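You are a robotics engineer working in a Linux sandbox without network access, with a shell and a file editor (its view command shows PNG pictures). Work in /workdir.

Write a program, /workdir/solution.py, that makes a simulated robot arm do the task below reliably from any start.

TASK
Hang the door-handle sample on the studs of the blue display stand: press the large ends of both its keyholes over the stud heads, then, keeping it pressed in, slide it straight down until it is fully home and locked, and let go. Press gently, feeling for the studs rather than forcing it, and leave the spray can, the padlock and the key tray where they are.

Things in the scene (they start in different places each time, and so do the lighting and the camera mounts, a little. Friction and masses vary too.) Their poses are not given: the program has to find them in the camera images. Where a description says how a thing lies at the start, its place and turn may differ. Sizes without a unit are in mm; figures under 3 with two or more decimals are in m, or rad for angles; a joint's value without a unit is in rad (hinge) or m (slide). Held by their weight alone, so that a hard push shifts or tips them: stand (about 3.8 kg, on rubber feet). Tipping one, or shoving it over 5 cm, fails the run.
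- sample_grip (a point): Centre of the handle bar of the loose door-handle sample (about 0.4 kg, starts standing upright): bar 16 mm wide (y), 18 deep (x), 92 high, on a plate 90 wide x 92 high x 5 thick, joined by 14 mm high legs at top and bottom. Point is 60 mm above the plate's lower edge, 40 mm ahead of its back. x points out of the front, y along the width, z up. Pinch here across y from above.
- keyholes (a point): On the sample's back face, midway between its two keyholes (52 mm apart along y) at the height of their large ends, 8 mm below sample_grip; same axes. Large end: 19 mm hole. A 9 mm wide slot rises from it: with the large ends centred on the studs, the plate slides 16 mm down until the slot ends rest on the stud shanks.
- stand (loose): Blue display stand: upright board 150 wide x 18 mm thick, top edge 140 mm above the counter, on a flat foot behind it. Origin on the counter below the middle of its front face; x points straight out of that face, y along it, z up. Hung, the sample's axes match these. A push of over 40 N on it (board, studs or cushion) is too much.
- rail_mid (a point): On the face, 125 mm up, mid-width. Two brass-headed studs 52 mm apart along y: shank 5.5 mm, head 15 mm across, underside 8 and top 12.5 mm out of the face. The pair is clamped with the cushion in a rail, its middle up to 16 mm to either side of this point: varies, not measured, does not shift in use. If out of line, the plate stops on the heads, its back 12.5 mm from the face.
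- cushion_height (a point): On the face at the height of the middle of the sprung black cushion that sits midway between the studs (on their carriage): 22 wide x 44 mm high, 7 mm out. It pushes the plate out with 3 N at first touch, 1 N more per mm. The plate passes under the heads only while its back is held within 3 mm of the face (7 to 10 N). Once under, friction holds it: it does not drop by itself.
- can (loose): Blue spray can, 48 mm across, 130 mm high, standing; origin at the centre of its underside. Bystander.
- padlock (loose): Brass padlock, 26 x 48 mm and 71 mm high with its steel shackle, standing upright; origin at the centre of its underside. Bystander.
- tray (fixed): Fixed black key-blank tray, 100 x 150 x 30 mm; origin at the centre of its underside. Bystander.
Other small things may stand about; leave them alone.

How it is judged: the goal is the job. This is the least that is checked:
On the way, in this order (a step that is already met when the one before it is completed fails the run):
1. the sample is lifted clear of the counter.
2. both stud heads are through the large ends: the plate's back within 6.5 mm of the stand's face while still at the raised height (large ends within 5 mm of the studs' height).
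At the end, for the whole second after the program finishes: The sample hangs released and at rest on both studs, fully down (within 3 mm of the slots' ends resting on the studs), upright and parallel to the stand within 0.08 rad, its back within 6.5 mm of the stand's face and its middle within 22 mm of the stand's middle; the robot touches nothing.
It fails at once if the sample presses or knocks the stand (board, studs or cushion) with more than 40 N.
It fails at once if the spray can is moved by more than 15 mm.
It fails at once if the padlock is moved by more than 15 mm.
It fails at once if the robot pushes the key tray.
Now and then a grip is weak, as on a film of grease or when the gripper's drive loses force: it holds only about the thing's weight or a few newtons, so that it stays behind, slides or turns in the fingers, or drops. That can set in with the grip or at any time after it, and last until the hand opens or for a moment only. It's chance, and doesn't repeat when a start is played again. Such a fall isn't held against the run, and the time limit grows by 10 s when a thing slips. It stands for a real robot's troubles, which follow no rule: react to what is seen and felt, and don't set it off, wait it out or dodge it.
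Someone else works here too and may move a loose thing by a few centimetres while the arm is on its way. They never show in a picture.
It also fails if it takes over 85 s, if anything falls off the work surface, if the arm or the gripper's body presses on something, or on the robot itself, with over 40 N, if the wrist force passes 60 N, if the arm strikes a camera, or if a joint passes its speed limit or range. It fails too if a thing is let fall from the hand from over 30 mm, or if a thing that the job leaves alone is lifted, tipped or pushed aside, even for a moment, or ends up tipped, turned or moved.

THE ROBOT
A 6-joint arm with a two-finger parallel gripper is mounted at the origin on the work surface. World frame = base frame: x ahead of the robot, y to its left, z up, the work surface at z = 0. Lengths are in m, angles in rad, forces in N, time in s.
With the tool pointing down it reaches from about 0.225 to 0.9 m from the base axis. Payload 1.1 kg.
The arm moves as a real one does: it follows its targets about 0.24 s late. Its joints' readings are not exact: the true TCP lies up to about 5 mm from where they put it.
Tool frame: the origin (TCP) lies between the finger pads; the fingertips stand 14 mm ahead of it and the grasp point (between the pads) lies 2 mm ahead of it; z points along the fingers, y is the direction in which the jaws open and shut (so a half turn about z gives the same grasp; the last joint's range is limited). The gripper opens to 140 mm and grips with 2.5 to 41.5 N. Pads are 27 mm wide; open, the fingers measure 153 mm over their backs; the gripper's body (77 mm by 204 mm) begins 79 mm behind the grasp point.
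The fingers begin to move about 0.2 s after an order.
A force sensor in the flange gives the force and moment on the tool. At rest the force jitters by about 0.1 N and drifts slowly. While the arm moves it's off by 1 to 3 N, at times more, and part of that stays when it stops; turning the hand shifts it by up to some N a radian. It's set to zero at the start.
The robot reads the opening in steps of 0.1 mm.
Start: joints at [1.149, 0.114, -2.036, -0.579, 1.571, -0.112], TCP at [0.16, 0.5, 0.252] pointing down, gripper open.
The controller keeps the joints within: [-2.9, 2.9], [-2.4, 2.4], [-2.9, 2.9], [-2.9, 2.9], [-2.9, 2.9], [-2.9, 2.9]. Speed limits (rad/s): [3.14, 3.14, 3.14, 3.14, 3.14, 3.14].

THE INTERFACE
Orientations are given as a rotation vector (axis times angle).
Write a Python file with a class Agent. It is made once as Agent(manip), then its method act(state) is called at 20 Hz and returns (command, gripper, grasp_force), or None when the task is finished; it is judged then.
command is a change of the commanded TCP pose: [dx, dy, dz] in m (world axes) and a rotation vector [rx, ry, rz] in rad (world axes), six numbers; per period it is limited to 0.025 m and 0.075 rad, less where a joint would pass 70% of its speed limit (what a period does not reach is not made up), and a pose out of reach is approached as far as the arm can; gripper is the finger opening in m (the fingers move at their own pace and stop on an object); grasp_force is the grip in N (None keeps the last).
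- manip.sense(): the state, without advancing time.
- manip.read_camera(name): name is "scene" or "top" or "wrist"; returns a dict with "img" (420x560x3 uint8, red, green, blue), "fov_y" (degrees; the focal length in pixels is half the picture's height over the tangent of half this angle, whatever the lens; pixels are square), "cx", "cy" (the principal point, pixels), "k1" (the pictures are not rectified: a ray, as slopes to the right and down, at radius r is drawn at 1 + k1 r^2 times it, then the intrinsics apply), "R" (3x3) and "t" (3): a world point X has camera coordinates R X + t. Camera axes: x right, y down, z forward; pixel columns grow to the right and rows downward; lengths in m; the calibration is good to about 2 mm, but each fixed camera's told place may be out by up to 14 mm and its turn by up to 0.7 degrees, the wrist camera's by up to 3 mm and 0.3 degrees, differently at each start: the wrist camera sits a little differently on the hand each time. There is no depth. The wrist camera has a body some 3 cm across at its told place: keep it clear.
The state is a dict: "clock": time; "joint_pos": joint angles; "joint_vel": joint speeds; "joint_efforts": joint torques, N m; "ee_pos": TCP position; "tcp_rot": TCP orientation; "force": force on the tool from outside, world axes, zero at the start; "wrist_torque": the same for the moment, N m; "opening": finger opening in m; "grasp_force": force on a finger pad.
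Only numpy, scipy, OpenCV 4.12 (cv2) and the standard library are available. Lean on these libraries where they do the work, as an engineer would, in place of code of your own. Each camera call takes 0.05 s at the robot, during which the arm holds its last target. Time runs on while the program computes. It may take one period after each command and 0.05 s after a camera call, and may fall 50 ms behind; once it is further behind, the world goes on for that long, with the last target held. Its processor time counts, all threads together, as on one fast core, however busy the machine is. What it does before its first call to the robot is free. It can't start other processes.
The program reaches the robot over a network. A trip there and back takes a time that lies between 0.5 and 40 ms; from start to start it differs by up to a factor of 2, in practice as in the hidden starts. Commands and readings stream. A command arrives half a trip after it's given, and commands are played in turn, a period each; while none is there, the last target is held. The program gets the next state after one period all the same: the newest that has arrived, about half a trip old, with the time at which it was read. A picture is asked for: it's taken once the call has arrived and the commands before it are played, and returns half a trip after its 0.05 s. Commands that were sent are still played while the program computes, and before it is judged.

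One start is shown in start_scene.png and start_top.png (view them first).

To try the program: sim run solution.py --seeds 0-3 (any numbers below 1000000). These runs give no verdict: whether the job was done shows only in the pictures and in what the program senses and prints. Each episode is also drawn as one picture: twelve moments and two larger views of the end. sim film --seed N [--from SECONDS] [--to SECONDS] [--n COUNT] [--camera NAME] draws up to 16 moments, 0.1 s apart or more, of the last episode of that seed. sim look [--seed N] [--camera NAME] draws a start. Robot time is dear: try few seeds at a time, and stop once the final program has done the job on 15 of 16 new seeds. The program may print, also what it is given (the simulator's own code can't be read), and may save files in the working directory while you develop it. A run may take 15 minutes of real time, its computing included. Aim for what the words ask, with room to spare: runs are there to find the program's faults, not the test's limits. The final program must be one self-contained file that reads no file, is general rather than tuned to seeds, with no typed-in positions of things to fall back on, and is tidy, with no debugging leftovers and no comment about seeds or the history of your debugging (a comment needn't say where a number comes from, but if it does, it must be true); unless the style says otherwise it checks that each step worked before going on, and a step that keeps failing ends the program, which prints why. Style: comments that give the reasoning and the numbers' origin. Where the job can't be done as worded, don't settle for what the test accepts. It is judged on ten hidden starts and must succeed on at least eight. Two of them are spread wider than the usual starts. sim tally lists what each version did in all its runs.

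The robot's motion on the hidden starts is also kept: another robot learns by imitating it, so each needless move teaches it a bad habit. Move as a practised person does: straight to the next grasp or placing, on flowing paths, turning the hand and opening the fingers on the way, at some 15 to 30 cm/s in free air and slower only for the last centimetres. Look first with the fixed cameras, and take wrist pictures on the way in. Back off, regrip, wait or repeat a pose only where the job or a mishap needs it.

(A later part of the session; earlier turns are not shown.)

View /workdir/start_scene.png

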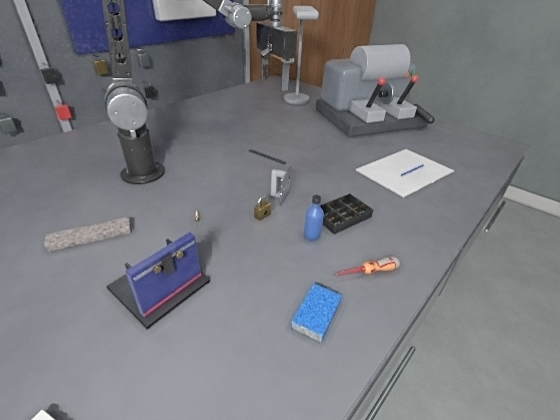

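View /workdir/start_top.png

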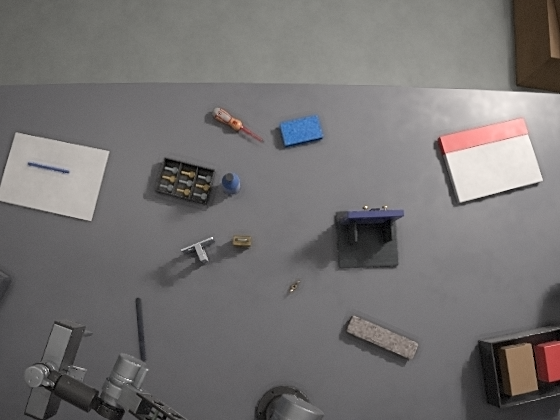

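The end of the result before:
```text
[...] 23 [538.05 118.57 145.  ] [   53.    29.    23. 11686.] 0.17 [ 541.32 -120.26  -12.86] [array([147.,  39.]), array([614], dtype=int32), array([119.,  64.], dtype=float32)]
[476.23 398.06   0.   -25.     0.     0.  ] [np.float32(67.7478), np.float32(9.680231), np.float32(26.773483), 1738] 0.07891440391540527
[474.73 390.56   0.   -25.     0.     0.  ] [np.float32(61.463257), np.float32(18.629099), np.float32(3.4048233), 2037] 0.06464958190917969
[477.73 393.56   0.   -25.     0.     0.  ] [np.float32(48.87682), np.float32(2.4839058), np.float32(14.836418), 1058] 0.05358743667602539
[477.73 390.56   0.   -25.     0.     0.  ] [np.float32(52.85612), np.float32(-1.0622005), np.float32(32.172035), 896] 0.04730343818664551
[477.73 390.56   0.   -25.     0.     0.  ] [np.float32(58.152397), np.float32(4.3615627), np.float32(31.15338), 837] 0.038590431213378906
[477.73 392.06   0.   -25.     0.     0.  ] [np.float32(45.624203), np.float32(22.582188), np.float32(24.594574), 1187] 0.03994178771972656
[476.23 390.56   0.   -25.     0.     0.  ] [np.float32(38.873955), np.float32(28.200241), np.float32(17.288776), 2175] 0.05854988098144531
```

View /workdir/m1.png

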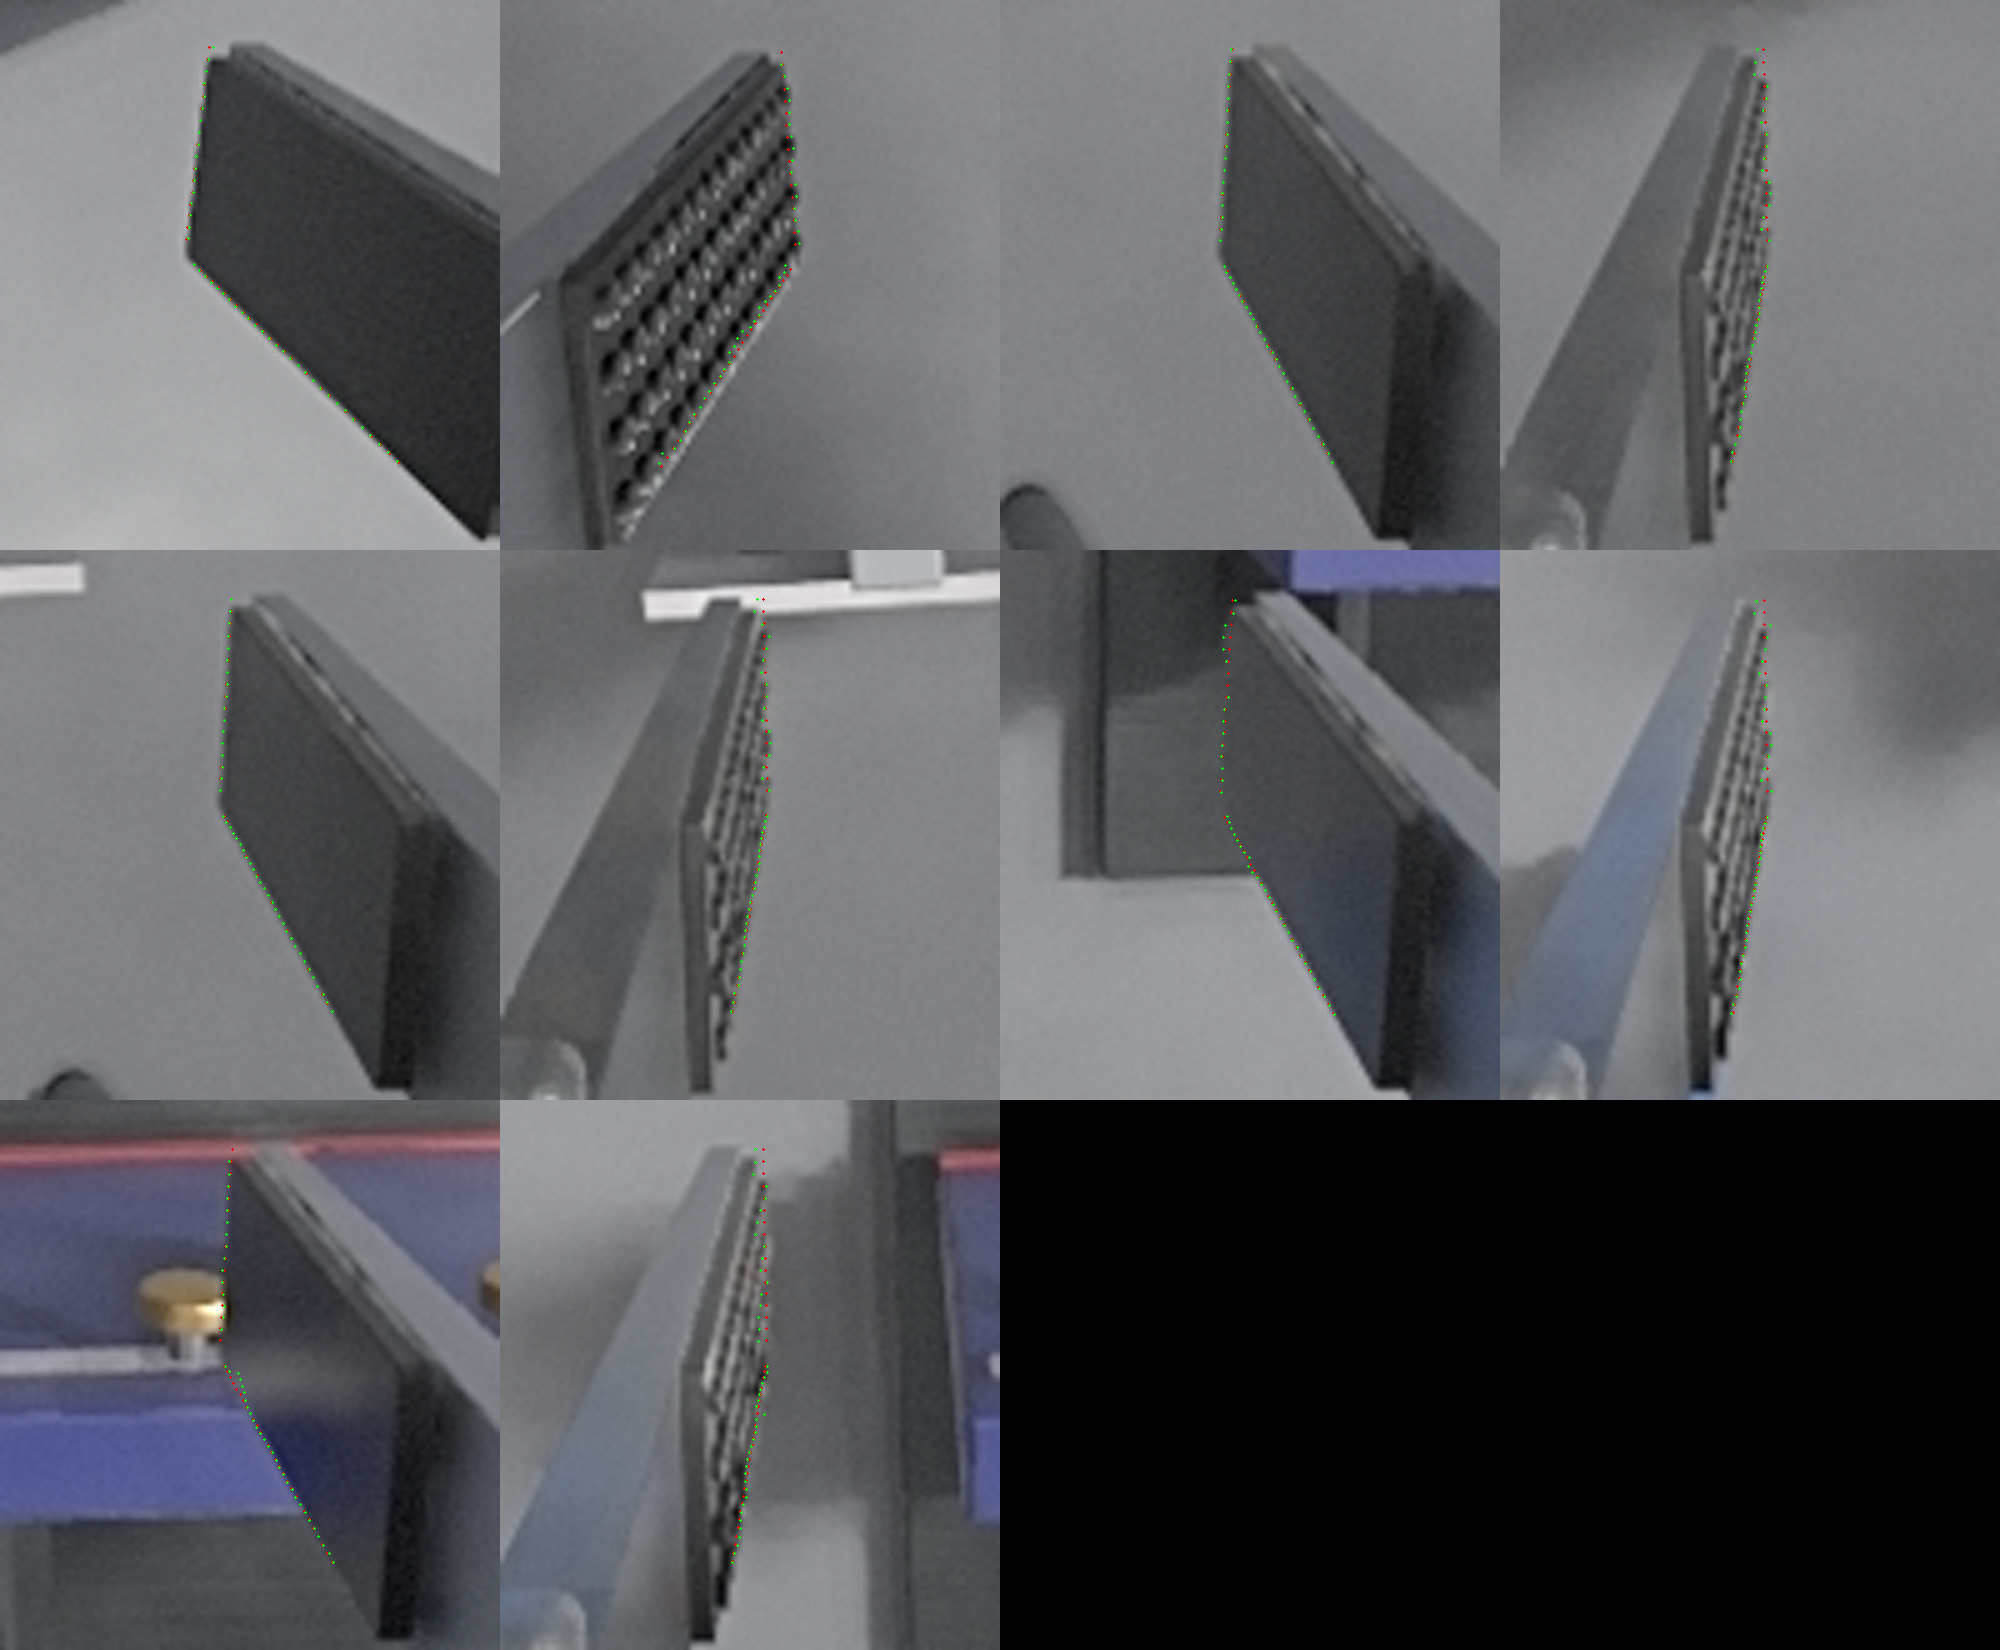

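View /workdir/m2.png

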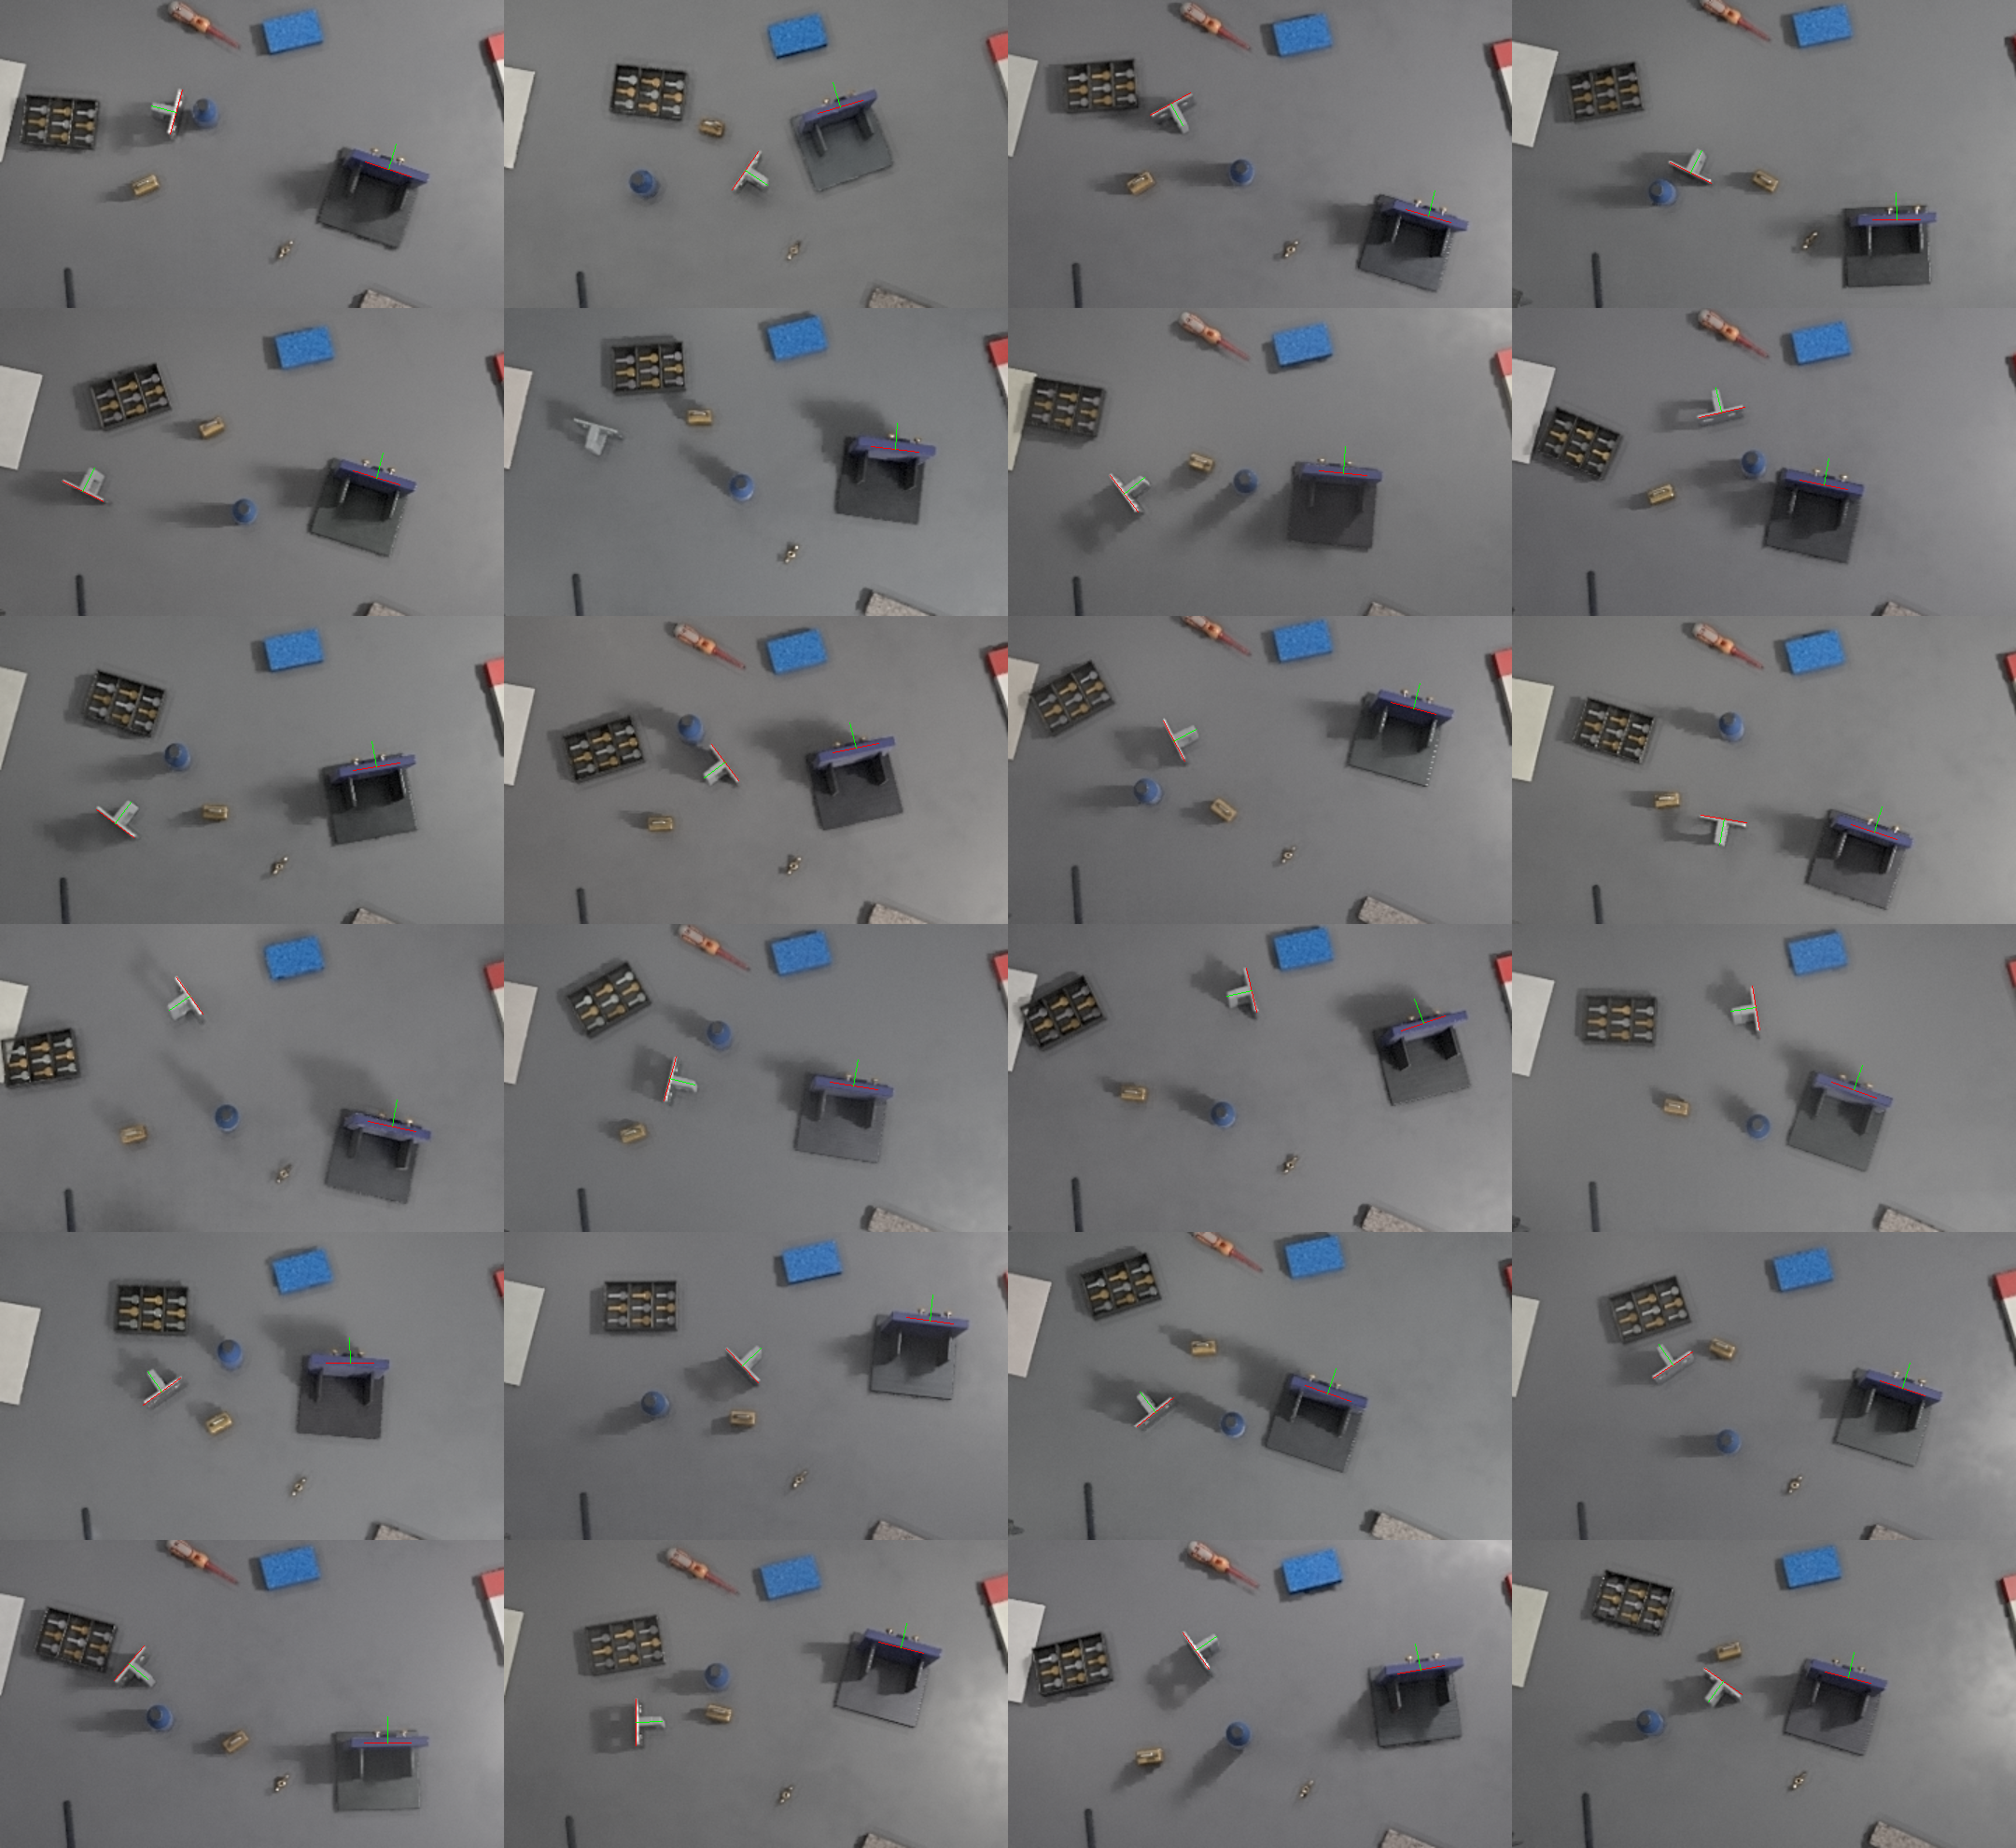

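```bash
cd /workdir; python3 - <<'E'
v=open('vis.py').read()
open('solution.py','w').write(v+'''

# ---------------------------------------------------------------- the things

X, Y, Z = (1, 0, 0), (0, 1, 0), (0, 0, 1)
NX, NY, NZ = (-1, 0, 0), (0, -1, 0), (0, 0, -1)
UPSIDE_DOWN = frame(roll=np.pi)

SAMPLE_TOP = 92 * MM
GRIP_POINT = np.array([40, 0, 60]) * MM
KEYHOLES = np.array([0, 0, 52]) * MM
SAMPLE_SOLIDS = [box((0, 5), (-45, 45), (0, 92)), box((31, 49), (-8, 8), (0, 92)),
                 box((5, 31), (-8, 8), (78, 92)), box((5, 31), (-8, 8), (0, 14))]


def sample_shape():
    edges = [((0, -45, 92), (0, 45, 92), X)]
    for s in (1, -1):
        inward = (0, -s, 0)
        edges += [((5, s * 9, 92), (5, s * 45, 92), NX), ((6, s * 8, 92), (31, s * 8, 92), inward)]
        edges += [((0, s * 45, 92), (5, s * 45, 92), inward)] * 3
    edges += [((x, s * 45, z), (x, s * 45, z + 6), None) for x in (0, 5) for s in (1, -1) for z in range(20, 90, 20)]
    return Shape(edges, SAMPLE_SOLIDS)


SAMPLE = sample_shape()
STUD_HEIGHT = 125 * MM
HEADS = np.array([[10.25, 26, 125], [10.25, -26, 125]]) * MM


def pad_shape(opening):
    half = opening / MM / 2
    edges = []
    for y in (half, -half):
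        edges += [((-11, y, 14), (9, y, 14), Z), ((-12, y, -30), (-12, y, 13), NX)]
    return Shape(edges, spacing=1.5)


def hand_solids(opening):
    half = opening / MM / 2
    solids = [box((-39, 21), (-102, 102), (-130, -90))]
    for s in (1, -1):
        solids += [box((-13.5, 13.5), (s * half, s * (half + 9)), (-79, 14)),
                   box((-17, 17), (s * (half + 2), s * (half + 37)), (-90, -77))]
    return solids


def search_upright(view, centre, half, step):
    rim = 0.07
    ticks = np.arange(-half - rim, half + rim, step, dtype=np.float32)
    x, y = np.meshgrid(centre[0] + ticks, centre[1] + ticks, indexing="ij")
    places = np.stack([x, y, np.full_like(x, SAMPLE_TOP)], -1)
    pixels = view.project(places)
    grey = sample_at(cv2.cvtColor(view.image, cv2.COLOR_RGB2GRAY), pixels).astype(np.float32)
    grey = cv2.GaussianBlur(grey, (0, 0), 0.6)
    ridge = cv2.morphologyEx(grey, cv2.MORPH_TOPHAT, np.ones((int(0.05 / step),) * 2, np.uint8))
    inside = np.maximum(abs(x - centre[0]), abs(y - centre[1])) < half
    spots = np.flatnonzero(inside & (ridge > 10) & (sample_at(view.clear, pixels, cv2.INTER_NEAREST) > 0))
    if not len(spots):
        return []
    yaws = np.arange(72) * np.pi / 36

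    def mean_at(ahead, aside, yaws=yaws):
        ahead, aside = np.broadcast_arrays(np.array(ahead) * MM / step, np.array(aside) * MM / step)
        c, s = np.cos(yaws)[:, None], np.sin(yaws)[:, None]
        shifts = np.rint(c * ahead - s * aside) * grey.shape[1] + np.rint(s * ahead + c * aside)
        return sum(grey.ravel()[spots[:, None] + shift] for shift in shifts.astype(int).T) / len(ahead)

    wings = [mean_at(0, [s * 20, s * 36], yaws[:36]) - mean_at([8, -8], s * 28, yaws[:36]) for s in (1, -1)]
    spots = spots[np.argsort(-np.minimum(*wings).max(1))[:400]]
    contrasts = []
    for s in (1, -1):
        wing = s * np.array([20, 27, 34, 40])
        middle = mean_at(0, wing)
        contrasts += [middle - mean_at(8, wing), middle - mean_at(-8, wing), middle - mean_at(0, [s * 52, s * 56])]
    stem = np.array([10, 18, 26, 34, 41])
    middle = mean_at(stem, 0)
    contrasts += [middle - np.minimum(mean_at(stem, 15), mean_at(stem, -15)),
                  middle - mean_at(-stem, 0), middle - mean_at([60, 64], 0)]
    score = np.sort(contrasts, 0)[:4].mean(0)
    places = places.reshape(-1, 3)[spots]
    found = []
    while len(found) < 3 and score.max() > 10:
        spot, turn = np.unravel_index(score.argmax(), score.shape)
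        found.append(frame((*places[spot, :2], 0), yaws[turn]) @ frame((-2.5 * MM, 0, 0)))
        score[np.linalg.norm(places - places[spot], axis=1) < 0.04] = 0
    return found


def violet(view):
    return cv2.inRange(cv2.cvtColor(view.image, cv2.COLOR_RGB2HSV), (113, 45, 30), (132, 255, 255))


def largest_blob(mask):
    count, labels, stats, _ = cv2.connectedComponentsWithStats(
        cv2.morphologyEx(mask, cv2.MORPH_OPEN, np.ones((3, 3), np.uint8)))
    if count < 2:
        return np.zeros((0, 2))
    return np.argwhere(labels == 1 + stats[1:, cv2.CC_STAT_AREA].argmax())[:, ::-1]


def find_stand(view):
    pixels = largest_blob(violet(view))
    if len(pixels) < 100:
        return None
    middle, size, angle = cv2.minAreaRect((view.on_level(pixels, 0.13)[:, :2] / MM).astype(np.float32))
    yaw = np.radians(angle) + (np.pi / 2 if size[0] > size[1] else 0)
    foot = np.array([(x, y, 10) for x in range(-95, -45, 5) for y in range(-50, 51, 10)]) * MM
    poses = [frame((middle[0] * MM, middle[1] * MM, 0), yaw + turn) for turn in (0, np.pi)]
    pose = min(poses, key=lambda p: np.percentile(sample_at(view.smooth, view.project(foot, p)[None]), 75))
    return pose @ frame((min(size) / 2 * MM, 0, 0))


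def brass_spots(view):
    red, green, blue = cv2.split(view.image.astype(np.int16))
    mask = ((red - blue > 15) & (green - blue > 8)).astype(np.uint8)
    board = violet(view)
    spots = []
    for outline in cv2.findContours(mask, cv2.RETR_EXTERNAL, cv2.CHAIN_APPROX_NONE)[0]:
        hull = cv2.convexHull(outline)
        moments = cv2.moments(hull)
        x, y, w, h = cv2.boundingRect(hull)
        whole = view.is_clear(hull[:, 0]).all() and min(x, y) > 1 and x + w < mask.shape[1] - 1
        if whole and 25 < moments["m00"] < 700 and board[max(y - h, 0):y + 2 * h, max(x - w, 0):x + 2 * w].mean() > 25:
            spots.append((moments["m10"] / moments["m00"], moments["m01"] / moments["m00"]))
    return np.array(spots).reshape(-1, 2)


def stud_pair(view, spots, guess):
    if len(spots) < 2:
        return None
    best, best_miss = None, 6 * MM
    for left, right in itertools.permutations(view.on_level(spots, guess[2, 3] + STUD_HEIGHT), 2):
        span = left - right
        yaw = np.arctan2(-span[0], span[1])
        pose = frame((left + right) / 2, yaw) @ frame(-HEADS.mean(0))
        miss = abs(np.linalg.norm(span) - 52 * MM)
        if miss < best_miss and abs(wrap(yaw - yaw_of(guess))) < 0.6 and distance(pose, guess) < 0.12:
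            best, best_miss = pose, miss
    return best


def match_studs(view, spots, pose):
    points, pixels = [], []
    for head in HEADS:
        gaps = np.linalg.norm(spots - view.project(head, pose), axis=1)
        if len(gaps) and gaps.min() < 7:
            points += [head] * 2
            pixels += [spots[gaps.argmin()]] * 2
    count = len(points)
    if count:
        return Match(view, np.array(points), np.array(pixels), np.tile(np.eye(2), (count // 2, 1)), np.full(count, 4.0), count)
    return None


def distance(a, b):
    return np.linalg.norm(a[:3, 3] - b[:3, 3])


# -------------------------------------------------------------------- motion

PERIOD = 0.05
CRUISE = 0.28
ACCEL = 0.8
TURN_RATE = 1.35
WRIST_LIMIT = 2.86
Stop = namedtuple("Stop", "pose speed blend", defaults=(CRUISE, 0.0))


def hand_frame(pose):
    return frame(pose[:3], pose[3], pose[4]) @ UPSIDE_DOWN


def base_angle(position):
    return np.arctan2(position[1], position[0]) - np.arcsin(0.058 / np.hypot(*position[:2]))


def reachable_heading(position, yaw):
    base = base_angle(position)
    return base + np.clip(wrap(yaw - base), -WRIST_LIMIT, WRIST_LIMIT)


class Glider:
    SCALE = np.array([1, 1, 1, CRUISE / TURN_RATE, CRUISE / TURN_RATE])

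    def __init__(self, pose):
        self.pose = np.array(pose, float)
        self.sent = self.pose.copy()
        self.velocity = np.zeros(5)
        self.route = []

    def length(self, gap):
        gap = gap * self.SCALE
        return max(np.linalg.norm(gap[:3]), np.linalg.norm(gap[3:]))

    def advance(self):
        route = self.route
        while len(route) > 1 and self.length(route[0].pose - self.pose) <= max(route[0].blend, self.length(self.velocity) * PERIOD, 1e-4):
            route.pop(0)
        wanted = np.zeros(5)
        if route:
            speed = 0.0
            for stop, after in zip(route[-2::-1], route[:0:-1]):
                speed = min(after.speed, np.sqrt(speed ** 2 + 1.5 * ACCEL * self.length(after.pose - stop.pose)))
            gap = route[0].pose - self.pose
            left = self.length(gap)
            if len(route) == 1 and left < 1e-4 and self.length(self.velocity) < ACCEL * PERIOD:
                route.pop()
            elif left > 0:
                brake = 0.75 * ACCEL
                speed = np.sqrt(speed ** 2 + 2 * brake * left + (brake * PERIOD / 2) ** 2) - brake * PERIOD / 2
                wanted = gap / left * min(route[0].speed, speed, left / PERIOD)
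        change = wanted - self.velocity
        self.velocity += change * min(1, ACCEL * PERIOD / max(self.length(change), 1e-9))
        self.pose += self.velocity * PERIOD

    def command(self):
        self.advance()
        turn = hand_frame(self.pose)[:3, :3] @ hand_frame(self.sent)[:3, :3].T
        command = np.r_[self.pose[:3] - self.sent[:3], Rotation.from_matrix(turn).as_rotvec()]
        self.sent = self.pose.copy()
        return command


class Failed(Exception):
    pass


class Slipped(Exception):
    pass


GRIP_FORCE = 41.5
READY = 44 * MM
HOVER = 0.19


class Agent:
    def __init__(self, manip):
        self.manip = manip
        self.script = self.run()
        self.opening = READY
        self.mount_error = np.eye(4)
        self.held = None

    def act(self, state):
        self.state = state
        try:
            next(self.script)
        except StopIteration:
            return None
        except Failed as reason:
            print("Giving up:", reason)
            return None
        return self.arm.command(), self.opening, GRIP_FORCE

    def note(self, *a):
        pass

    @property
    def hand(self):
        return nudge(np.r_[self.state["ee_pos"], self.state["tcp_rot"]])

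    def wait(self, seconds):
        for _ in range(round(seconds / PERIOD)):
            yield

    def wrist_view(self):
        view = View(self.manip.read_camera("wrist"))
        view.hand = np.linalg.inv(view.to_camera) @ self.told_mount
        view.to_camera = self.mount @ np.linalg.inv(view.hand)
        view.hide(hand_solids(self.state["opening"]), view.hand, 2)
        return view

    def survey(self):
        joints = self.state["joint_pos"]
        self.arm = Glider([*self.state["ee_pos"], joints[0] - joints[5], 0])
        top = View(self.manip.read_camera("top"))
        wrist = View(self.manip.read_camera("wrist"))
        self.told_mount = wrist.to_camera @ self.hand
        pads, match = fit(wrist, pad_shape(self.state["opening"]), self.hand, [4 * MM] * 3 + [0] * 3, (10, 5, 3, 2))
        self.mount = wrist.to_camera @ pads if agreement(match, pads) > 0.6 else self.told_mount
        self.note("mount", np.linalg.inv(self.hand) @ pads, agreement(match, pads))
        self.stand = find_stand(top)
        if self.stand is None:
            raise Failed("the stand is not in the top camera's picture")
        reach = np.hypot(*self.state["ee_pos"][:2]) / MM
        top.hide([box((-100, reach + 60), (-60, 130), (0, 600))], frame(yaw=joints[0]), 0)
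        top.hide([box((-60, 60), (-110, 110), (-300, 14))], self.hand, 0)
        found = search_upright(top, (0.45, 0.1), 0.48, 2 * MM)
        if not found:
            raise Failed("the sample is not in the top camera's picture")
        self.sample = found[0]
        self.note("top", self.sample, self.stand)

    def grasp_pose(self):
        position = carry(self.sample, GRIP_POINT + [0, 0, 4 * MM])
        return np.r_[position, reachable_heading(position, yaw_of(self.sample)), 0]

    def track_sample(self, matches):
        view = self.wrist_view()
        slack = [0.01, 0.01, 0.005, 0, 0, 0.1]
        yield
        if matches:
            pose, match = fit(view, SAMPLE, self.sample, slack, (4, 2), matches[-2:])
            self.note("track", pose, agreement(match, pose), match.expected)
            if agreement(match, pose) > 0.6:
                self.sample = pose
                matches.append(match)
                return view
        for guess in search_upright(view, self.sample[:2, 3], 0.09, 2 * MM)[:2]:
            yield
            pose, match = fit(view, SAMPLE, guess, slack, (6, 3, 2))
            self.note("search", pose, agreement(match, pose), match.expected)
            if agreement(match, pose) > 0.7 and match.expected > 45:
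                self.sample = pose
                matches[:] = [match]
                return view
        matches.clear()
        return None

    def in_sight(self, points, pose):
        local = carry(self.mount @ np.linalg.inv(self.hand) @ pose, points)
        slope = local[:, :2] / np.maximum(local[:, 2:], MM)
        return (abs(slope[:, 0]) < 0.85).all() and (-0.62 < slope[:, 1]).all() and (slope[:, 1] < 0.34).all()

    def pick(self):
        arm, matches = self.arm, []
        outline = np.array([[0, 45, 92], [0, -45, 92], [49, 0, 92]]) * MM
        cleared, high, next_look, misses_in_a_row = False, True, 0, 0
        self.opening = READY
        while True:
            grasp = self.grasp_pose()
            hover, gate = np.r_[grasp[:2], HOVER, grasp[3:]], np.r_[grasp[:2], 0.125, grasp[3:]]
            high = high and arm.length(hover - arm.pose) > 0.04
            route = [Stop(hover, blend=0.04)] if high else []
            if not cleared:
                route.append(Stop(gate if matches else hover, 0.2))
            else:
                route.append(Stop(grasp, 0.16))
            arm.route = route
            height = self.state["ee_pos"][2]
            if cleared and height < grasp[2] + 0.012:
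                break
            if self.state["clock"] >= next_look and height > 0.12 and self.in_sight(outline, self.sample):
                view = yield from self.track_sample(matches)
                next_look = self.state["clock"] + 0.2
                near = np.linalg.norm(self.state["ee_pos"][:2] - grasp[:2]) < 0.04
                if view:
                    cleared = cleared or near
                    misses_in_a_row = 0
                elif near:
                    cleared, high = False, True
                    misses_in_a_row += 1
                    if misses_in_a_row > 5:
                        raise Failed("the wrist camera cannot find the sample")
            yield
        self.opening = 0.0
        yield from self.wait(0.25)
        for _ in range(16):
            if self.state["grasp_force"] > 20:
                break
            yield
        self.note("closed", self.state["opening"], self.state["grasp_force"], grasp[3] - yaw_of(self.sample))
        if not 13 * MM < self.state["opening"] < 22 * MM:
            raise Slipped("missed the bar")
        bar = carry(np.linalg.inv(self.hand) @ self.sample, GRIP_POINT)
        self.note("bar", bar / MM)
        self.held = frame((bar[0], 0, bar[2])) @ UPSIDE_DOWN @ frame(-GRIP_POINT)
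        self.wrist_view()

    def hang_pose(self, offset):
        """The hand's pose that holds the large ends at this offset from the studs' feet."""
        hand = self.stand @ frame(np.add(offset, [0, 0, STUD_HEIGHT]) - KEYHOLES) @ np.linalg.inv(self.held)
        return np.r_[hand[:3, 3], reachable_heading(hand[:3, 3], yaw_of(self.stand)), 0]

    def keyhole_offset(self):
        return carry(np.linalg.inv(self.stand) @ self.hand @ self.held, KEYHOLES) - [0, 0, STUD_HEIGHT]

    def track_studs(self, matches):
        view = self.wrist_view()
        view.hide(SAMPLE_SOLIDS, view.hand @ self.held, 2)
        spots = brass_spots(view)
        pair = stud_pair(view, spots, self.stand)
        if pair is not None and (not matches or distance(pair, self.stand) > 6 * MM):
            self.stand = pair
            matches.clear()
        if pair is None and not matches:
            self.note("no studs", len(spots))
            return
        match = match_studs(view, spots, self.stand)
        if match:
            matches.append(match)
            prior = frame((*self.stand[:2, 3], self.sample[2, 3]), yaw_of(self.stand))
            self.stand = solve_pose(matches, self.stand, [0.02, 0.02, 3 * MM, 0, 0, 0.2], prior, 0.7)
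        self.note("studs", self.stand, match and len(match.points) // 2, self.keyhole_offset() / MM)

    def check_grip(self):
        if self.state["opening"] < 12 * MM:
            raise Slipped("dropped")

    def bring(self):
        arm, matches = self.arm, []
        self.stand[2, 3] = self.sample[2, 3]
        side = np.sign(self.keyhole_offset()[1])
        lift = arm.pose + [0, 0, 0.165, 0, 0]
        stage, next_look = 0, 0
        while True:
            stops = [Stop(lift, blend=0.04),
                     Stop(self.hang_pose([0.03, side * 0.11, 0.09]), blend=0.04),
                     Stop(self.hang_pose([0.028, 0, 0.08]), 0.22, 0.035),
                     Stop(self.hang_pose([0.024, 0, 0]), 0.2)]
            last = 4 if len(matches) >= 1 else 2
            stage = min(stage, last - 1)
            arm.route = stops[stage:last]
            yield
            stage = last - max(len(arm.route), 1)
            self.check_grip()
            offset = self.keyhole_offset()
            if last == 4 and not arm.route and abs(offset[2]) < 4 * MM:
                break
            if self.state["clock"] >= next_look and stage > 0 and abs(offset[1]) > 0.03 and self.in_sight(HEADS, self.stand):
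                self.track_studs(matches)
                next_look = self.state["clock"] + 0.2
            if self.state["clock"] > 30:
                raise Failed("no studs")
        self.wrist_view()

    def steer(self, step):
        self.arm.pose[:3] += self.stand[:3, :3] @ step

    def load(self):
        return (self.state["force"] - self.unloaded) @ self.stand[:3, :3]

    def press(self):
        self.lead = lead = np.array([0.024, 0, 0])
        forces, depths = [], []
        while True:
            self.check_grip()
            offset = self.keyhole_offset()
            depths.append(offset[0])
            step = np.zeros(3)
            if offset[0] > 17 * MM or not forces:
                forces.append(self.state["force"])
                self.unloaded = np.mean(forces[-6:], 0)
            push = self.load()[0]
            if offset[0] > 13 * MM and len(depths) > 3:
                step[1:] = -0.12 * offset[1:]
            if offset[0] < 5 * MM and push > 9.5:
                break
            speed, ahead = (0.03, 0.009) if lead[0] > 15 * MM else (0.014, 0.004) if offset[0] > 9 * MM else (0.012, 0.006)
            step[0] = max(-speed * PERIOD, min(0, offset[0] - ahead - lead[0]))
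            if len(depths) > 12 and depths[-8] - depths[-1] < 0.3 * MM:
                self.wrist_view()
                raise Failed(f"blocked at {offset / MM} {push}")
            lead += step
            self.steer(step)
            self.note("press", offset / MM, lead / MM, self.load())
            yield

    def slide(self):
        lead, heights = self.lead, []
        while True:
            offset, load = self.keyhole_offset(), self.load()
            heights.append(offset[2])
            step = np.zeros(3)
            step[0] = np.clip((load[0] - 11) * 0.03 * MM, -0.2 * MM, 0.3 * MM)
            step[2] = max(-0.03 * PERIOD, min(0, offset[2] - 0.010 - lead[2]))
            if len(heights) > 12 and heights[-5] - heights[-1] < 0.3 * MM:
                break
            lead += step
            self.steer(step)
            self.note("slide", offset / MM, lead / MM, load)
            yield
        self.note("home", offset / MM, load)

    def release(self):
        self.opening = READY
        self.arm.route = [Stop(np.r_[self.state["ee_pos"], self.arm.pose[3:]], 0.05)]
        yield from self.wait(0.2)
        self.arm.route = [Stop(self.arm.pose + [0, 0, 0.1, 0, 0], 0.2)]
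        while self.arm.route:
            yield
        yield from self.wait(0.1)
        self.wrist_view()

    def run(self):
        self.survey()
        try:
            yield from self.pick()
            yield from self.bring()
            yield from self.press()
            yield from self.slide()
            yield from self.release()
        except Slipped as e:
            self.arm.route = []
            yield from self.wait(1)
            for c in ("wrist", "top", "scene"):
                self.manip.read_camera(c)
            raise Failed(str(e))
''')
E
cat > harness.py <<'E'

import pickle, hashlib, time, traceback
np.set_printoptions(precision=2,suppress=True,linewidth=200)
class _Tap:
    def __init__(s,m,a): s.m=m; s.a=a; s.pics=[]
    def sense(s): return s.m.sense()
    def read_camera(s,n):
        p=s.m.read_camera(n); a=s.a
        s.pics.append(dict(p,name=n,st=a.state,phase=a.phase,held=getattr(a,'held',None),stand=np.copy(getattr(a,'stand',0)),sample=np.copy(getattr(a,'sample',0)),mount=getattr(a,'mount',None))); return p
_Base=Agent
def _pp(x):
    if isinstance(x,np.ndarray) and x.shape==(4,4): return np.r_[x[:3,3]*1e3,np.degrees(Rotation.from_matrix(x[:3,:3]).as_euler('ZYX'))]
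    return round(float(x),4) if isinstance(x,(float,np.floating)) else x
class Agent(_Base):
    def __init__(s,m):
        s.tap=_Tap(m,s); s.log=[]; s.notes=[]; s.phase=''; _Base.__init__(s,s.tap)
    def note(s,*a):
        line=' '.join(str(_pp(x)) for x in (s.state['clock'],*a)); s.notes.append(line)
    def act(s,st):
        t=time.process_time()
        try: r=_Base.act(s,st)
        except Exception: print(traceback.format_exc()); r=None
        g=s.script; names=[]
        while g is not None and getattr(g,'gi_frame',None): names.append(g.__name__); g=g.gi_yieldfrom
        ph='/'.join(n for n in names[1:] if n not in('wait','track_sample','move'))
        if ph!=s.phase: s.note('>>',ph)
        s.phase=ph
        s.log.append(dict(st,cmd=s.arm.pose.copy() if hasattr(s,'arm') else None,phase=ph,cpu=time.process_time()-t))
        if 'tweak' in globals() and r is not None: r=tweak(s,r)
        if r is None or st['clock']>84:
            h=hashlib.md5(str(st).encode()).hexdigest()[:8]; print('ID',h)
            pickle.dump(dict(log=s.log,pics=s.tap.pics,notes=s.notes),open(f'/workdir/data/r_{h}.pkl','wb')); r=None
        return r
E
cat > go.py <<'E'
import sys,subprocess,re,os,pickle
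seeds=sys.argv[1]; skip=sys.argv[2] if len(sys.argv)>2 else 'press |slide '; extra=open(sys.argv[3]).read() if len(sys.argv)>3 else ''
open('dev.py','w').write(open('solution.py').read()+open('harness.py').read()+extra)
t=subprocess.run(['sim','run','dev.py','--seeds',seeds],capture_output=True,text=True); t=t.stdout+t.stderr
for blk in re.split(r'(?m)^(?=seed \d+:)',t):
    print(blk.rstrip())
    m=re.search(r'seed (\d+):.*?ID (\w+)',blk,re.S)
    if m:
        k=0
        while os.path.exists(f'data/run{m[1]}_{k}.pkl'): k+=1
        f=f'data/run{m[1]}_{k}.pkl'; os.rename(f'data/r_{m[2]}.pkl',f); print('   ',f)
        for l in pickle.load(open(f,'rb'))['notes']:
            if not re.search(skip,l): print('     ',l)
E
python3 go.py 4 zzz
```

```text

seed 4: ran (15.22 s)
  peaks (forces smoothed over 0.04 s; joint_speed as a share of its limit): {'wrist_N': 17.41, 'joint_speed': 0.25}
  printed:
    ID 875fc8e8
seed 4 drawn, picture: /workdir/pics/film_29_4.png
1 run
    data/run4_0.pkl
      0.0 mount [ 1.92 -0.32  0.54  0.    0.    0.  ] 0.9167
      0.0 top [467.74 387.07   0.   -25.     0.     0.  ] [ 510.2  -178.67    0.    -17.69    0.      0.  ]
      0.0 >> pick
      1.1417 search [473.32 390.79  -4.16 -23.21   0.     0.  ] 1.0 106
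      1.45 track [473.35 390.64  -4.32 -23.31   0.     0.  ] 1.0 99
      1.7667 track [473.36 390.48  -4.48 -23.33   0.     0.  ] 0.9444 90
      2.0833 track [473.29 390.22  -4.87 -23.4    0.     0.  ] 0.9512 82
      2.3917 track [473.19 390.1   -5.03 -23.43   0.     0.  ] 1.0 50
      3.4417 closed 0.0158 41.4917 -0.0
      3.4417 bar [-0.44  0.96  5.98]
      3.4417 >> bring
      5.9583 no studs 1
      6.175 studs [ 515.44 -182.33   -6.91  -16.63    0.      0.  ] 2 [  3.74 151.73  94.81]
      6.3833 studs [ 516.5  -181.18   -4.94  -16.82    0.      0.  ] 2 [ 16.47 125.83  91.74]
      6.5917 studs [ 516.87 -180.77   -4.17  -16.75    0.      0.  ] 2 [22.58 99.98 88.69]
      6.8083 studs [ 517.06 -180.59   -3.84  -16.79    0.      0.  ] 1 [25.66 66.92 86.38]
      7.025 studs [ 517.06 -180.59   -3.84  -16.79    0.      0.  ] None [26.9  33.97 83.29]
      7.8833 press [23.96 -0.62  3.36] [22.5  0.   0. ] [0. 0. 0.]
      7.8833 >> press
      8.0 press [24.46  0.11  2.49] [21.  0.  0.] [-0.65  0.03  0.08]
      8.05 press [24.53  0.28  2.33] [19.5  0.   0. ] [-0.12 -0.06 -0.02]
      8.1 press [24.39  0.4   2.14] [18.   -0.05 -0.26] [-0.26 -0.29  0.1 ]
      8.15 press [23.9   0.5   1.71] [16.5  -0.11 -0.46] [-0.   -0.34  0.25]
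      8.2 press [22.86  0.63  1.04] [15.   -0.18 -0.59] [ 0.33 -0.04 -0.32]
      8.25 press [21.53  0.81  0.55] [15.   -0.28 -0.65] [0.21 0.21 0.2 ]
      8.3 press [20.19  0.99  0.35] [15.  -0.4 -0.7] [-0.19  0.28  0.13]
      8.35 press [18.87  1.16  0.32] [14.87 -0.54 -0.73] [-0.26  0.08 -0.27]
      8.4 press [17.66  1.31  0.37] [14.17 -0.69 -0.78] [-0.3  -0.   -0.32]
      8.45 press [16.72  1.41  0.42] [13.47 -0.86 -0.83] [-0.4  -0.07 -0.4 ]
      8.5 press [16.12  1.43  0.46] [12.77 -1.04 -0.88] [-0.42 -0.18 -0.38]
      8.55 press [15.7   1.27  0.47] [12.07 -1.19 -0.94] [ 0.17 -0.14 -0.53]
      8.6 press [15.25  1.01  0.44] [11.37 -1.31 -0.99] [ 0.25 -0.56 -0.63]
      8.65 press [14.69  0.73  0.36] [10.69 -1.4  -1.03] [ 0.54 -0.45 -0.35]
      8.7 press [14.06  0.45  0.28] [10.06 -1.45 -1.07] [ 0.39 -0.26 -0.47]
      8.75 press [13.39  0.17  0.22] [ 9.39 -1.47 -1.09] [ 0.11 -0.29 -0.66]
      8.8 press [12.7  -0.07  0.17] [ 8.7  -1.47 -1.09] [ 0.43 -0.22 -0.13]
      8.85 press [12.03 -0.27  0.13] [ 8.03 -1.47 -1.09] [ 0.14 -0.47 -0.46]
      8.9 press [11.76 -0.43  0.34] [ 7.76 -1.47 -1.09] [ 2.35  0.01 -0.08]
      8.95 press [11.61 -0.59  0.68] [ 7.61 -1.47 -1.09] [ 3.2  -0.15  0.04]
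      9.0 press [11.14 -0.6   0.88] [ 7.14 -1.47 -1.09] [0.6  0.68 1.72]
      9.05 press [10.17 -0.26  0.74] [ 6.44 -1.47 -1.09] [-0.07  1.73  2.41]
      9.1 press [ 9.32 -0.11  0.61] [ 5.74 -1.47 -1.09] [0.72 2.2  2.88]
      9.15 press [ 8.82 -0.06  0.57] [ 5.14 -1.47 -1.09] [0.69 2.54 2.89]
      9.2 press [8.38 0.   0.52] [ 4.54 -1.47 -1.09] [0.48 2.41 3.13]
      9.25 press [7.86 0.03 0.46] [ 3.94 -1.47 -1.09] [0.9  2.61 3.11]
      9.3 press [7.31 0.03 0.42] [ 3.34 -1.47 -1.09] [0.67 2.67 3.18]
      9.35 press [6.69 0.02 0.38] [ 2.74 -1.47 -1.09] [1.09 2.78 3.24]
      9.4 press [ 6.51 -0.03  0.55] [ 2.14 -1.47 -1.09] [3.61 3.16 1.04]
      9.45 press [ 6.1  -0.1   0.59] [ 1.54 -1.47 -1.09] [4.31 3.12 1.51]
      9.5 press [ 5.59 -0.11  0.59] [ 0.94 -1.47 -1.09] [4.61 3.21 1.2 ]
      9.55 press [ 5.09 -0.13  0.61] [ 0.34 -1.47 -1.09] [5.36 3.45 1.01]
      9.6 press [ 4.58 -0.14  0.63] [-0.26 -1.47 -1.09] [5.55 3.21 0.34]
      9.65 press [ 4.06 -0.15  0.65] [-0.86 -1.47 -1.09] [6.38 3.17 0.2 ]
      9.7 press [ 3.55 -0.17  0.67] [-1.46 -1.47 -1.09] [ 6.54  3.28 -0.27]
      9.75 press [ 3.04 -0.17  0.69] [-2.06 -1.47 -1.09] [ 7.07  3.35 -0.71]
      9.8 press [ 2.54 -0.18  0.72] [-2.66 -1.47 -1.09] [ 7.73  3.06 -1.12]
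      9.85 press [ 2.04 -0.19  0.74] [-3.26 -1.47 -1.09] [ 8.06  3.   -1.65]
      9.9 press [ 1.55 -0.18  0.77] [-3.86 -1.47 -1.09] [ 7.96  2.97 -1.93]
      9.95 press [ 1.05 -0.18  0.8 ] [-4.46 -1.47 -1.09] [ 8.89  3.06 -2.43]
      10.0 press [ 0.56 -0.18  0.84] [-5.06 -1.47 -1.09] [ 9.14  3.18 -2.63]
      10.05 slide [ 0.19 -0.2   0.93] [-5.07 -1.47 -2.59] [10.6   3.26 -3.91]
      10.05 >> slide
      10.1 slide [-0.01 -0.36  1.12] [-5.06 -1.47 -4.09] [11.28  2.45 -4.17]
      10.15 slide [-0.52 -0.53  1.16] [-5.07 -1.47 -5.59] [10.7   1.83 -3.91]
      10.2 slide [-1.05 -0.69  1.07] [-5.1  -1.47 -7.09] [10.15  2.51 -2.42]
      10.25 slide [-1.14 -0.76  0.98] [-5.12 -1.47 -8.59] [10.25  2.71 -0.94]
      10.3 slide [-1.06 -0.79  0.91] [-5.17 -1.47 -9.09] [9.27 2.67 0.16]
      10.35 slide [-0.85 -0.82  0.67] [-5.25 -1.47 -9.33] [8.39 2.94 3.16]
      10.4 slide [-0.39 -1.09  0.3 ] [-5.35 -1.47 -9.7 ] [7.8  1.87 4.79]
      10.45 slide [-0.14 -1.48 -0.44] [ -5.45  -1.47 -10.44] [7.66 0.7  5.01]
      10.5 slide [-0.11 -1.77 -1.33] [ -5.54  -1.47 -11.33] [7.81 0.04 5.29]
      10.55 slide [-0.14 -1.96 -2.12] [ -5.63  -1.47 -12.12] [7.98 0.36 5.51]
      10.6 slide [-0.16 -2.08 -2.78] [ -5.72  -1.47 -12.78] [8.22 0.26 5.35]
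      10.65 slide [-0.16 -2.16 -3.38] [ -5.8   -1.47 -13.38] [ 8.07 -0.06  5.37]
      10.7 slide [-0.11 -2.19 -3.96] [ -5.9   -1.47 -13.96] [7.91 0.7  7.08]
      10.75 slide [ 0.15 -2.11 -4.33] [ -6.02  -1.47 -14.33] [6.95 1.74 8.85]
      10.8 slide [ 0.43 -1.97 -4.63] [ -6.14  -1.47 -14.63] [ 6.99  2.22 10.48]
      10.85 slide [ 0.67 -1.81 -4.95] [ -6.28  -1.47 -14.95] [ 6.39  3.66 11.38]
      10.9 slide [ 0.84 -1.6  -5.3 ] [ -6.42  -1.47 -15.3 ] [ 6.34  4.61 11.87]
      10.95 slide [ 0.86 -1.34 -5.77] [ -6.52  -1.47 -15.77] [ 7.67  5.72 10.85]
      11.0 slide [ 0.68 -1.08 -6.38] [ -6.59  -1.47 -16.38] [8.4  6.58 9.5 ]
      11.05 slide [ 0.31 -0.91 -7.14] [ -6.66  -1.47 -17.14] [8.8  6.79 7.94]
      11.1 slide [-0.04 -0.82 -7.84] [ -6.73  -1.47 -17.84] [8.67 6.89 7.94]
      11.15 slide [-0.16 -0.76 -8.41] [ -6.76  -1.47 -18.41] [10.05  6.3   7.05]
      11.2 slide [-0.11 -0.77 -8.86] [ -6.79  -1.47 -18.86] [10.03  6.07  7.08]
      11.25 slide [-0.07 -0.78 -9.31] [ -6.83  -1.47 -19.31] [9.75 6.12 7.58]
      11.3 slide [-0.03 -0.78 -9.8 ] [ -6.87  -1.47 -19.8 ] [9.53 5.99 7.86]
      11.35 slide [  0.01  -0.79 -10.3 ] [ -6.91  -1.47 -20.3 ] [9.8  5.92 7.82]
      11.4 slide [  0.05  -0.79 -10.79] [ -6.94  -1.47 -20.79] [9.9  6.5  8.11]
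      11.45 slide [  0.08  -0.79 -11.26] [ -6.96  -1.47 -21.26] [10.17  6.75  8.28]
      11.5 slide [  0.12  -0.79 -11.71] [ -6.98  -1.47 -21.71] [10.6   6.51  8.23]
      11.55 slide [  0.16  -0.79 -12.16] [ -6.99  -1.47 -22.16] [10.56  6.49  8.26]
      11.6 slide [  0.18  -0.8  -12.61] [ -7.    -1.47 -22.61] [10.51  6.4   8.18]
      11.65 slide [  0.22  -0.8  -13.04] [ -7.    -1.47 -23.04] [10.97  6.53  8.13]
      11.7 slide [  0.26  -0.8  -13.47] [ -7.01  -1.47 -23.47] [10.81  6.86  8.02]
      11.75 slide [  0.29  -0.81 -13.89] [ -7.02  -1.47 -23.89] [10.74  6.75  9.08]
      11.8 slide [  0.36  -0.82 -14.18] [ -7.08  -1.47 -24.18] [ 8.94  6.96 12.16]
      11.85 slide [  0.44  -0.85 -14.37] [ -7.18  -1.47 -24.37] [ 7.6   6.62 14.05]
      11.9 slide [  0.52  -0.9  -14.54] [ -7.29  -1.47 -24.54] [ 7.24  6.04 14.17]
      11.95 slide [  0.47  -0.94 -14.91] [ -7.41  -1.47 -24.91] [ 7.28  6.06 13.75]
      12.0 slide [  0.4   -0.95 -15.32] [ -7.51  -1.47 -25.32] [ 7.68  5.85 13.47]
      12.05 slide [  0.33  -0.96 -15.68] [ -7.61  -1.47 -25.68] [ 7.57  5.74 13.62]
      12.1 slide [  0.27  -0.96 -15.98] [ -7.71  -1.47 -25.98] [ 7.58  5.75 13.45]
      12.15 slide [  0.22  -0.96 -16.26] [ -7.82  -1.47 -26.26] [ 7.44  5.77 13.55]
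      12.2 slide [  0.15  -0.96 -16.56] [ -7.92  -1.47 -26.56] [ 7.52  6.1  13.61]
      12.25 slide [  0.09  -0.95 -16.86] [ -8.03  -1.47 -26.86] [ 7.52  6.43 13.36]
      12.3 slide [  0.02  -0.95 -17.17] [ -8.14  -1.47 -27.17] [ 7.37  5.67 13.85]
      12.35 slide [ -0.05  -0.95 -17.45] [ -8.25  -1.47 -27.45] [ 7.35  6.04 14.52]
      12.4 slide [ -0.09  -0.95 -17.7 ] [ -8.36  -1.47 -27.7 ] [ 7.09  5.87 15.06]
      12.45 slide [ -0.11  -0.94 -17.9 ] [ -8.5   -1.47 -27.9 ] [ 6.39  5.97 15.55]
      12.5 slide [ -0.1   -0.94 -18.04] [ -8.66  -1.47 -28.04] [ 5.79  6.19 16.83]
      12.55 slide [ -0.07  -0.94 -18.15] [ -8.82  -1.47 -28.15] [ 5.48  6.4  17.65]
      12.6 slide [ -0.05  -0.93 -18.23] [ -8.99  -1.47 -28.23] [ 5.35  6.56 17.85]
      12.65 slide [ -0.02  -0.94 -18.3 ] [ -9.17  -1.47 -28.3 ] [ 5.    6.84 19.2 ]
      12.7 slide [ -0.01  -0.94 -18.36] [ -9.36  -1.47 -28.36] [ 4.76  6.44 19.67]
      12.75 home [  0.01  -0.94 -18.38] [ 4.73  6.47 19.96]
      12.75 >> release
      13.85 >>
```

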